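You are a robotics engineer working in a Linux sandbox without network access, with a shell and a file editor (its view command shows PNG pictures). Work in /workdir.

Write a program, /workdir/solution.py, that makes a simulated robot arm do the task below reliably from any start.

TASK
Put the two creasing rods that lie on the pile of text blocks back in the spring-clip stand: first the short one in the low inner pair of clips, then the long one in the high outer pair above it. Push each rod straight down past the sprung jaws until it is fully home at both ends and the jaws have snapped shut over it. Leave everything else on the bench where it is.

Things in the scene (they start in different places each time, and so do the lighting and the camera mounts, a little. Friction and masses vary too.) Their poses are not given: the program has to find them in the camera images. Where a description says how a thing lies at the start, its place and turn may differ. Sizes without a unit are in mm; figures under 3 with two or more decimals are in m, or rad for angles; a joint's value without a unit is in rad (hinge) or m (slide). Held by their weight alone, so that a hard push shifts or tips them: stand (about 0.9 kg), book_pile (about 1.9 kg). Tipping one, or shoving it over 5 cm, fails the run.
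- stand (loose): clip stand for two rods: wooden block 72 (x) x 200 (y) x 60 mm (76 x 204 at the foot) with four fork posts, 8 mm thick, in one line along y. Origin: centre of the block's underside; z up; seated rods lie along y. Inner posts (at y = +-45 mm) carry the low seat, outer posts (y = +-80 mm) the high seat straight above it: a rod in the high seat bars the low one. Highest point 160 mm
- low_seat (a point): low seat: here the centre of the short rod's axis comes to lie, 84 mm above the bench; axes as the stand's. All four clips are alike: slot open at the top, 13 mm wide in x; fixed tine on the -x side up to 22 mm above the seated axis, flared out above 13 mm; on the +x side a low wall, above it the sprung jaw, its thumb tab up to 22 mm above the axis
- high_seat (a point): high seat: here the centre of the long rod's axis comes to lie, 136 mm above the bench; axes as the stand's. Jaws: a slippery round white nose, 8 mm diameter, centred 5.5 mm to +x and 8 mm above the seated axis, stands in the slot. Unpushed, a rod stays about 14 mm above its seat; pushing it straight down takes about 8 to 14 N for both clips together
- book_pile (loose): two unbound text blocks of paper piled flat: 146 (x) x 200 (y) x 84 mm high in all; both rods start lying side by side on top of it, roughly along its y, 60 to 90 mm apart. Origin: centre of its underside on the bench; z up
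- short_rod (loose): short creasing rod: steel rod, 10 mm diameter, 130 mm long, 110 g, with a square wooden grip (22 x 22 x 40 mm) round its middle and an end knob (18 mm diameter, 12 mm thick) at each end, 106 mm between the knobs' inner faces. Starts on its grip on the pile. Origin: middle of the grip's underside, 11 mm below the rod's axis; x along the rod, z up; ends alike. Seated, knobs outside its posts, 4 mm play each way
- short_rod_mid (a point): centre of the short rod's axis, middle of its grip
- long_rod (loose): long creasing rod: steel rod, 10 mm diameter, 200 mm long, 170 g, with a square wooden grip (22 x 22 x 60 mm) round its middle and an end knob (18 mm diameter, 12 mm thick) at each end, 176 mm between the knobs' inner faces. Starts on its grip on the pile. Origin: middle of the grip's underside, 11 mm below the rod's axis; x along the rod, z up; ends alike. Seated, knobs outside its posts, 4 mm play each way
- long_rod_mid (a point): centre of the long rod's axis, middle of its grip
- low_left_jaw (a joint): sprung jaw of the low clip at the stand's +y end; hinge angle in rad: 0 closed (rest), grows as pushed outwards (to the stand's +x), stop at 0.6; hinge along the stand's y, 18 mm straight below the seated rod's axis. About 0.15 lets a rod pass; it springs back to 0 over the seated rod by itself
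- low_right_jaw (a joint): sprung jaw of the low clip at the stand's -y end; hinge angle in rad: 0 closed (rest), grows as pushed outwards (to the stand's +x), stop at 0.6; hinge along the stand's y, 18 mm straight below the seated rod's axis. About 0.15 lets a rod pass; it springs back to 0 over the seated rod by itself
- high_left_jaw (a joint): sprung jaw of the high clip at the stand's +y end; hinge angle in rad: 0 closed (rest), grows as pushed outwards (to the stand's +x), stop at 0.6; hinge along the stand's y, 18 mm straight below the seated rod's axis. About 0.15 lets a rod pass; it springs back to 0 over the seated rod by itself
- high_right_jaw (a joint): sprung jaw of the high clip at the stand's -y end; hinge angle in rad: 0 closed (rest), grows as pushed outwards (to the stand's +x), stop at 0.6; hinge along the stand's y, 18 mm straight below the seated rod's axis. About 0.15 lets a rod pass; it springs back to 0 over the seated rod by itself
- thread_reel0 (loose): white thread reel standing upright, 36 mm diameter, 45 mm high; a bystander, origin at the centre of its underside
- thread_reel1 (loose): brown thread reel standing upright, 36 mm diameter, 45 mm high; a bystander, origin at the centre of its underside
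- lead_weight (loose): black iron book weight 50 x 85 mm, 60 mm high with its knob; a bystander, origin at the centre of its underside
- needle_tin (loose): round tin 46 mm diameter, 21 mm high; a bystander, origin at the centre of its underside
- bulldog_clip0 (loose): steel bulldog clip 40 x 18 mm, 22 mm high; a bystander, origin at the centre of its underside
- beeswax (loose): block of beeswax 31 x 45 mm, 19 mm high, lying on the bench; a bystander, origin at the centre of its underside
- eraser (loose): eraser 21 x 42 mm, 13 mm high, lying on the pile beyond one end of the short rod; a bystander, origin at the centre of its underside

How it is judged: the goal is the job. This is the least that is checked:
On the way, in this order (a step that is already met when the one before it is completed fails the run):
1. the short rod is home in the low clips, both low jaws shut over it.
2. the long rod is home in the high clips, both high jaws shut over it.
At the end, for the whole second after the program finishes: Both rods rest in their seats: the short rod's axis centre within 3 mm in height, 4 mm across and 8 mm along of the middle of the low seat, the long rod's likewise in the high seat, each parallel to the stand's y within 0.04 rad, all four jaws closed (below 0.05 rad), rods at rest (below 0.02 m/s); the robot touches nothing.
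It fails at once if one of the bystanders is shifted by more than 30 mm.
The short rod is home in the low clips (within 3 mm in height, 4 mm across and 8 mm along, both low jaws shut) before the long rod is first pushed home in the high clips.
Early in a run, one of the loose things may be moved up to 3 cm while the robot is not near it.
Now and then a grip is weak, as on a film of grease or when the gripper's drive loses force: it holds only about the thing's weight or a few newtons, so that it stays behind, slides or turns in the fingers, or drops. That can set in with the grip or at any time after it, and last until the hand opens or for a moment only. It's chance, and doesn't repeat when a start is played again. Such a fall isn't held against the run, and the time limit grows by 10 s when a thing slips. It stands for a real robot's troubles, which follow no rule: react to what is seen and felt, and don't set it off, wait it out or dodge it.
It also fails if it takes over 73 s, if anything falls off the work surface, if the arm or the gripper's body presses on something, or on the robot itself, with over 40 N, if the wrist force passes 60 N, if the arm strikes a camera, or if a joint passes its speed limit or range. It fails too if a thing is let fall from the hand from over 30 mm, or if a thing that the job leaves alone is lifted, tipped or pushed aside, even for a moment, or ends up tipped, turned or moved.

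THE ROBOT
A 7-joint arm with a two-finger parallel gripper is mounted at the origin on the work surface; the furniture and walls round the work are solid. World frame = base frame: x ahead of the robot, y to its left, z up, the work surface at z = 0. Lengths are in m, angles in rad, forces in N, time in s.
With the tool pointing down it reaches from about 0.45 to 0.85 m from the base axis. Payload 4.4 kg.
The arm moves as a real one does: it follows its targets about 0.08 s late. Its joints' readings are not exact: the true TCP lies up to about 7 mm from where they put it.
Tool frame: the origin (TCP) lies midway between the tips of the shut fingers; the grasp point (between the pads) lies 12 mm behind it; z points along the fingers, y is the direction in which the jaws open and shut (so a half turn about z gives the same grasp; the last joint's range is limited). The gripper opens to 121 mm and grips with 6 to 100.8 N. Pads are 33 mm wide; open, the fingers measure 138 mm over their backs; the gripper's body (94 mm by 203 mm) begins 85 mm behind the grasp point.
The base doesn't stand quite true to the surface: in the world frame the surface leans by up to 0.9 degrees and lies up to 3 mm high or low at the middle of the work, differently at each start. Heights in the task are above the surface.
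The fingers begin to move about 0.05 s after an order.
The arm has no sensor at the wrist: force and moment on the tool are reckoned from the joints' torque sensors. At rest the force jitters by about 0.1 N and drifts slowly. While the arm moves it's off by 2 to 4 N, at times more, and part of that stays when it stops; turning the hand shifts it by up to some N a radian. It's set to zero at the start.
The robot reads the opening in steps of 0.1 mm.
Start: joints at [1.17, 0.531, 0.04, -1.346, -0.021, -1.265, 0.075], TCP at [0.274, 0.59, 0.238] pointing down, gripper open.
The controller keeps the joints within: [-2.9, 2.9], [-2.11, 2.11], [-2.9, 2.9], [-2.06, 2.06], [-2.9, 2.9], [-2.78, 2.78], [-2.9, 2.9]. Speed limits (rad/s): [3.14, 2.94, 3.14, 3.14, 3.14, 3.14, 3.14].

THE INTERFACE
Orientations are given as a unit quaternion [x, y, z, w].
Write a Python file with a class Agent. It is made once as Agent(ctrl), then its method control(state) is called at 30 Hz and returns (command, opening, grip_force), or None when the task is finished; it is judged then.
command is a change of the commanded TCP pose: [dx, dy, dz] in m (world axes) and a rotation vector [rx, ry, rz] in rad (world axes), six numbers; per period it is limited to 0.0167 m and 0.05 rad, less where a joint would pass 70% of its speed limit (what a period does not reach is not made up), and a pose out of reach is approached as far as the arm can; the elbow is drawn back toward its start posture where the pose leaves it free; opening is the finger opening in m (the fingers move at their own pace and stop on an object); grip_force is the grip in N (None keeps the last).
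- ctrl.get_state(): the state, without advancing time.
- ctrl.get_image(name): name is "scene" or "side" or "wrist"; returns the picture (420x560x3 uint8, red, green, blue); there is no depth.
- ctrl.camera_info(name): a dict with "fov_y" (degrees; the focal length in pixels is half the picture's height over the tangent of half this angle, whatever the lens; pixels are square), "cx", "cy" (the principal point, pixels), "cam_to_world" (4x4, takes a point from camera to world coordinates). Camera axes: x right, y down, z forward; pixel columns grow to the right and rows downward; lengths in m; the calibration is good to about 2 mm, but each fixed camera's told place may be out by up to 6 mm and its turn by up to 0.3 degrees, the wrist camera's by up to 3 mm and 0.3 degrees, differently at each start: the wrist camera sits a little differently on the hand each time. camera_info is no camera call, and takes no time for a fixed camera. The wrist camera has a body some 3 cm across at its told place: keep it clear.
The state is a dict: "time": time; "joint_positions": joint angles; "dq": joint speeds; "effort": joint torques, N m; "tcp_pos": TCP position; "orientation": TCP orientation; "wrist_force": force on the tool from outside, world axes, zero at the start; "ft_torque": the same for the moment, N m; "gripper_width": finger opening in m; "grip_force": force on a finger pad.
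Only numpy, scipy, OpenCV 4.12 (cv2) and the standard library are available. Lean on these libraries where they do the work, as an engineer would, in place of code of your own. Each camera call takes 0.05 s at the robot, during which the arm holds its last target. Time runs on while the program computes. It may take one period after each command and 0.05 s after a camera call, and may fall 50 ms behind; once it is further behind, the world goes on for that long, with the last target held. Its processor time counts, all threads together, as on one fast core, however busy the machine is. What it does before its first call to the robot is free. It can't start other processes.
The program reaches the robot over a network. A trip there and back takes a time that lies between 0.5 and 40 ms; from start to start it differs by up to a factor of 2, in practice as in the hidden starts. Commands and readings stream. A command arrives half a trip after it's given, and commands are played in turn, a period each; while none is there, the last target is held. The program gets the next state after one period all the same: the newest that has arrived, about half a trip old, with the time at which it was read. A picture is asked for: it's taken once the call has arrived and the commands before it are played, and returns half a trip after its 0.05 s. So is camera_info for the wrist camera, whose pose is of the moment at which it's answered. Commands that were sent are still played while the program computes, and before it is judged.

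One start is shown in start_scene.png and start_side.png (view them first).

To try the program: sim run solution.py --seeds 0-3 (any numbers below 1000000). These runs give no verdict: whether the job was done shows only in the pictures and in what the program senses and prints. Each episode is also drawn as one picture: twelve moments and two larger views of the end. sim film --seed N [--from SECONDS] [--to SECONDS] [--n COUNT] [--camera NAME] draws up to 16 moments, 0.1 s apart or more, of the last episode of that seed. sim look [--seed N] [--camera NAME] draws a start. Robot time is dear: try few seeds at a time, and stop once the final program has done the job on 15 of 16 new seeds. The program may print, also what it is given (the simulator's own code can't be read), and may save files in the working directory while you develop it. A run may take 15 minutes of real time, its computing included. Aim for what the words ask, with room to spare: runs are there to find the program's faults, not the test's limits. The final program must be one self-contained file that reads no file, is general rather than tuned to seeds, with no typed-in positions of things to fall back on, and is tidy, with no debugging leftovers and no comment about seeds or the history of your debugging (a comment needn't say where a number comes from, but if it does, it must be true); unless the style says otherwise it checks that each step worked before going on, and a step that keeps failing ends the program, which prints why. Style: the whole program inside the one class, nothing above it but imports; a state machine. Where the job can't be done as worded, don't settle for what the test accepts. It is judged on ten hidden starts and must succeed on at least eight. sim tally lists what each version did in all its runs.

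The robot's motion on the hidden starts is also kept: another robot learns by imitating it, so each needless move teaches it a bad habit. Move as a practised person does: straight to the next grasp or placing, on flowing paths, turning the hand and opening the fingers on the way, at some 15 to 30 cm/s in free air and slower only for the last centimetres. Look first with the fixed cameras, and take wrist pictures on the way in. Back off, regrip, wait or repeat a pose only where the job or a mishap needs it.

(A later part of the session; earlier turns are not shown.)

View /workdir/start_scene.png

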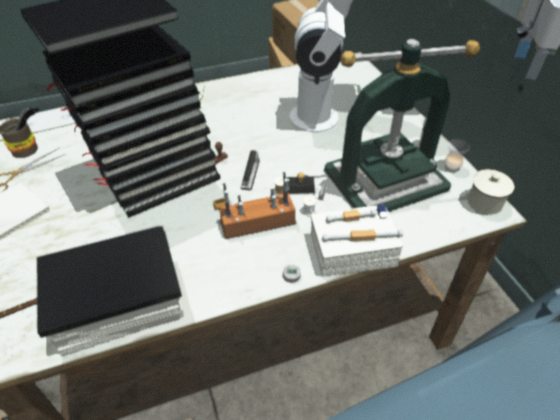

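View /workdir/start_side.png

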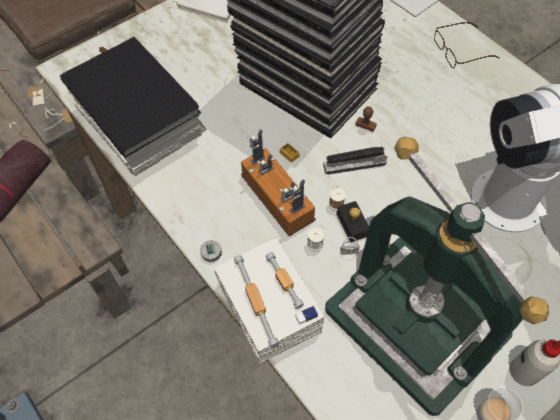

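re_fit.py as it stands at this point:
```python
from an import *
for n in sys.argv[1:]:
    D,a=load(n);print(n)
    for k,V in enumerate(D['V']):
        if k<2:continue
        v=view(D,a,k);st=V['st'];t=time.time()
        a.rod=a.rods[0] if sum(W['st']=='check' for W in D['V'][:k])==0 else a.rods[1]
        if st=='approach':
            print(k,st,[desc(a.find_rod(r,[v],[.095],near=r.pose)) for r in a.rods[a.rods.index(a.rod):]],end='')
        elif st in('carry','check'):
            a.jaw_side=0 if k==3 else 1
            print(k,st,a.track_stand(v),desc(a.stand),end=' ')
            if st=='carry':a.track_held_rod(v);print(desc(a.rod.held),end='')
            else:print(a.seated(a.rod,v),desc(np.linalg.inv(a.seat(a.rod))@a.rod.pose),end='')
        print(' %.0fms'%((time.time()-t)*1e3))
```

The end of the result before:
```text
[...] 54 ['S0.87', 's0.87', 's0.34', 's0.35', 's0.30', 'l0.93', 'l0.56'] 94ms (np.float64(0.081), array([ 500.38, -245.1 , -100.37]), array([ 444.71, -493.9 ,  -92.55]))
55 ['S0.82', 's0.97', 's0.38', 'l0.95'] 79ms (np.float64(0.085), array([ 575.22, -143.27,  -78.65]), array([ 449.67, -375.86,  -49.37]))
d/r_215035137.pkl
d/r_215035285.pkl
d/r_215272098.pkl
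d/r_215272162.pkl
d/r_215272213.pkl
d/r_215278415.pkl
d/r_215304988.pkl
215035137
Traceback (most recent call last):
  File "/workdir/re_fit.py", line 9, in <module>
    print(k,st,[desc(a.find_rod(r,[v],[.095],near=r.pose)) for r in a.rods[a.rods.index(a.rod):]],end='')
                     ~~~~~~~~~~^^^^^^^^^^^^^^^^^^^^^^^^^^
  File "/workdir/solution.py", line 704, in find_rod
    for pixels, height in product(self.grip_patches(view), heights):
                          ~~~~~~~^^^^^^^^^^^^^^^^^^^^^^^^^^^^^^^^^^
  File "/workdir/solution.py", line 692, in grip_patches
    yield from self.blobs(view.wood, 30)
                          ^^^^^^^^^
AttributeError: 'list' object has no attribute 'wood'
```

```bash
cd /workdir; wc -l solution.py; grep -o 'def [a-z_]*' solution.py | sort | uniq -d; sed -i 's/r,\[v\],/r,v,/; s/print(a.seated(a.rod,v),desc(np.linalg.inv(a.seat(a.rod))@a.rod.pose),end=..)/p=a.find_in_slots(v);print(a.seen_home(v),None if p is None else desc(np.linalg.inv(a.seat(a.rod))@p),end="")/; s/^        if k<2:continue/        if k<2 or k>9 or V["name"]!="wrist":continue/' re_fit.py;  OMP_NUM_THREADS=1 python3 re_fit.py $(ls d/r_* | sed 's/.*r_//;s/.pkl//')
```

View /workdir/d/m.png

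```text
760 solution.py
215035137
2 approach [array([ 649.25, -154.18,   94.14,  -84.15,    0.18,    0.  ]), array([ 580.61, -154.76,   93.94,  -89.09,   -0.02,   -0.01])] 30ms
3 carry True [ 459.96 -329.1    -0.17  -93.74    0.06   -0.  ] [  0.92  -0.11  -3.46  -0.02   0.02 180.  ] 46ms
4 carry True [ 458.7  -329.12   -1.75  -93.6     0.02   -0.1 ] [  0.92   0.01  -2.8    0.    -0.17 180.  ] 37ms
5 check True [ 459.36 -330.21    0.19  -93.63    0.03   -0.09] True [-1.34 -0.56 -3.04  0.51  0.66  0.05] 80ms
6 approach [array([ 579.79, -157.44,   94.84,  -89.78,    0.04,    0.  ])] 22ms
7 carry True [ 460.73 -328.79    0.22  -93.51    0.07   -0.01] [  -0.46   -0.25   -6.2     0.01    0.01 -179.99] 40ms
8 carry True [ 459.25 -329.9     0.24  -93.46    0.06   -0.1 ] [  -0.3    -0.08   -5.9    -0.     -0.12 -179.99] 39ms
9 check True [ 459.31 -330.18    0.62  -93.53    0.01   -0.09] True [-0.11 -0.9   3.25  0.36  0.38  0.04] 82ms
215035285
2 approach [array([ 550.82, -150.22,   95.98,  -86.1 ,    0.07,    0.  ]), array([ 634.79, -134.19,   95.35,  -94.7 ,    0.18,    0.01])] 39ms
3 carry True [ 560.28 -375.5    -0.77  -80.25    0.07   -0.02] [ -1.14  -0.1   -6.31  -0.07  -0.01 180.  ] 39ms
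4 carry True [ 559.84 -373.58   -3.32  -80.27    0.04   -0.02] [  -0.45   -0.03   -6.29    0.02    0.06 -180.  ] 36ms
5 check True [ 561.   -374.06   -0.33  -80.51    0.1    -0.02] True [-0.93  0.01 -3.75  0.19 -0.13  0.02] 73ms
6 approach [array([ 635.55, -132.98,   96.64,  -94.5 ,   -0.01,    0.01])] 20ms
7 carry True [ 560.99 -374.81   -1.77  -80.45    0.17    0.14] [  1.58   0.03  -4.45   0.02  -0.13 180.  ] 40ms
8 carry True [ 560.82 -374.01   -2.52  -80.54    0.14   -0.03] [   1.62   -0.05   -5.21    0.04   -0.11 -180.  ] 39ms
9 check True [ 561.68 -373.72    0.65  -80.79    0.2    -0.02] True [0.98 0.35 0.12 0.05 0.18 0.01] 84ms
215272098
2 approach [array([ 579.78, -169.11,   98.04,  -71.57,    0.2 ,    0.01]), array([ 649.26, -139.87,   97.39,  -84.96,    0.04,    0.  ])] 43ms
3 carry True [ 517.72 -383.05    4.03  -89.74    0.05    0.13] [  0.84  -0.13  -4.77  -0.07  -0.23 180.  ] 41ms
4 carry True [ 516.67 -383.81    4.31  -89.75    0.03    0.14] [  0.6   -0.15  -4.22  -0.05  -0.69 180.  ] 38ms
5 check True [ 517.41 -384.72    4.2   -89.42    0.01    0.16] True [-1.47 -0.67 -0.96 -0.17  0.13  0.  ] 76ms
6 approach [array([ 647.88, -143.47,   97.12,  -85.18,    0.08,    0.01])] 20ms
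7 carry True [ 518.65 -383.24    4.1   -89.41    0.03    0.22] [ -0.79  -0.18  -6.51  -0.02  -0.12 180.  ] 39ms
8 carry True [ 517.92 -383.73    4.42  -89.38    0.02    0.22] [ -0.67  -0.24  -6.45   0.01  -0.17 179.99] 40ms
9 check True [ 517.95 -384.75    4.21  -89.26    0.01    0.23] True [-1.08  0.56  2.87  0.14  0.54  0.01] 81ms
215272162
2 approach [array([ 573.6 , -148.54,   96.92,  -93.39,    0.17,    0.01]), array([ 651.51, -149.78,   97.13, -100.09,    0.23,    0.01])] 34ms
3 carry True [ 414.63 -364.35   -1.77  -99.72    0.07    0.16] [ -0.     0.3   -5.51  -0.03  -0.16 180.  ] 34ms
4 carry True [ 415.12 -364.19   -1.87  -99.9     0.09    0.14] [  -0.58    0.2    -4.75   -0.05   -0.51 -180.  ] 33ms
5 check True [ 416.25 -365.18    0.62  -99.95    0.12    0.14] True [-0.95 -0.73 -4.94 -0.16  0.21 -0.01] 70ms
6 approach [array([ 650.88, -150.31,   96.85, -100.13,    0.08,   -0.  ])] 18ms
7 carry True [ 415.87 -364.47   -1.42  -99.87    0.17    0.25] [  -0.06    0.01   -5.2     0.06   -0.14 -179.99] 36ms
8 carry True [ 416.68 -364.38   -1.51  -99.94    0.19    0.25] [  -0.1     0.11   -7.9     0.01   -0.38 -179.99] 35ms
9 check True [ 416.45 -365.      0.47 -100.01    0.24    0.26] True [-0.55  0.56 -1.82 -0.16 -0.12 -0.02] 79ms
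215272213
2 approach [array([ 455.31, -314.63,   93.66,  -61.48,   -0.04,    0.01]), array([ 389.71, -358.23,   91.6 ,  -60.57,   -0.14,   -0.  ])] 49ms
3 carry True [ 616.79 -174.12   -1.24  -98.53   -0.01    0.15] [   0.9     0.13   -6.49    0.11    0.03 -180.  ] 47ms
4 carry True [ 616.6  -174.67   -0.24  -98.61   -0.05    0.15] [   0.6    -0.01   -5.74    0.07    0.06 -180.  ] 46ms
5 check True [ 618.26 -174.41    1.32  -98.4     0.01    0.18] True [-0.86 -1.3  -2.55 -0.18  0.87 -0.01] 95ms
6 approach [array([ 389.45, -358.73,   92.26,  -61.03,    0.1 ,    0.02])] 21ms
7 carry True [ 617.24 -174.97    0.98  -98.25   -0.02    0.27] [  1.11   0.01  -1.35   0.03  -0.11 180.  ] 34ms
8 carry True [ 617.83 -174.83    0.97  -98.36   -0.01    0.27] [  0.92   0.14  -3.08  -0.02  -0.15 180.  ] 26ms
9 check True [ 620.28 -174.97    1.85  -98.31    0.01    0.28] True [-0.2  -2.63 -1.06  0.06  0.05 -0.01] 55ms
215278415
2 approach [array([ 541.2 , -302.83,   97.48,  -83.03,    0.14,    0.01]), array([ 468.84, -309.6 ,   95.87,  -83.56,   -0.02,   -0.  ])] 24ms
3 carry True [592.35 -58.25   0.23 -93.51   0.02   0.04] [   0.69    0.03   -7.08   -0.06   -0.21 -180.  ] 24ms
4 carry True [592.92 -59.68   1.85 -93.45   0.     0.04] [  -0.48    0.13   -4.32   -0.03   -0.34 -180.  ] 28ms
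5 check True [594.07 -58.68   5.77 -93.25   0.1    0.07] True [ 0.81 -0.79 -4.06  0.07  0.44  0.01] 92ms
6 approach [array([ 469.78, -307.84,   96.21,  -83.97,    0.18,    0.01])] 22ms
7 carry True [593.92 -57.28   5.18 -93.61   0.13   0.05] [  2.28   0.11  -6.49  -0.19  -0.2  180.  ] 42ms
8 carry True [593.54 -59.76   5.11 -93.3    0.14   0.05] [   2.39    0.12   -6.52   -0.2    -0.33 -179.99] 47ms
9 check True [594.88 -58.76   6.34 -93.14   0.22   0.05] True [ 0.6  -1.12 -0.09 -0.24  0.54 -0.02] 104ms
215304988
2 approach [array([ 544.1 , -447.78,   91.62, -115.01,    0.22,   -0.01]), array([ 472.66, -417.46,   92.5 , -115.89,   -0.04,   -0.  ])] 38ms
3 carry True [616.55 -21.89  -3.71 -86.79   0.02  -0.02] [   1.89    0.03   -6.99   -0.07   -0.35 -180.  ] 38ms
4 carry True [615.78 -23.46  -2.53 -86.74   0.    -0.03] [   0.99    0.26   -4.47    0.11   -0.35 -180.  ] 35ms
5 check True [616.57 -23.1    0.77 -86.77   0.02  -0.03] True [ 0.2  -0.73 -4.13  0.14  0.62  0.02] 58ms
 0ms
 0ms
 0ms
```

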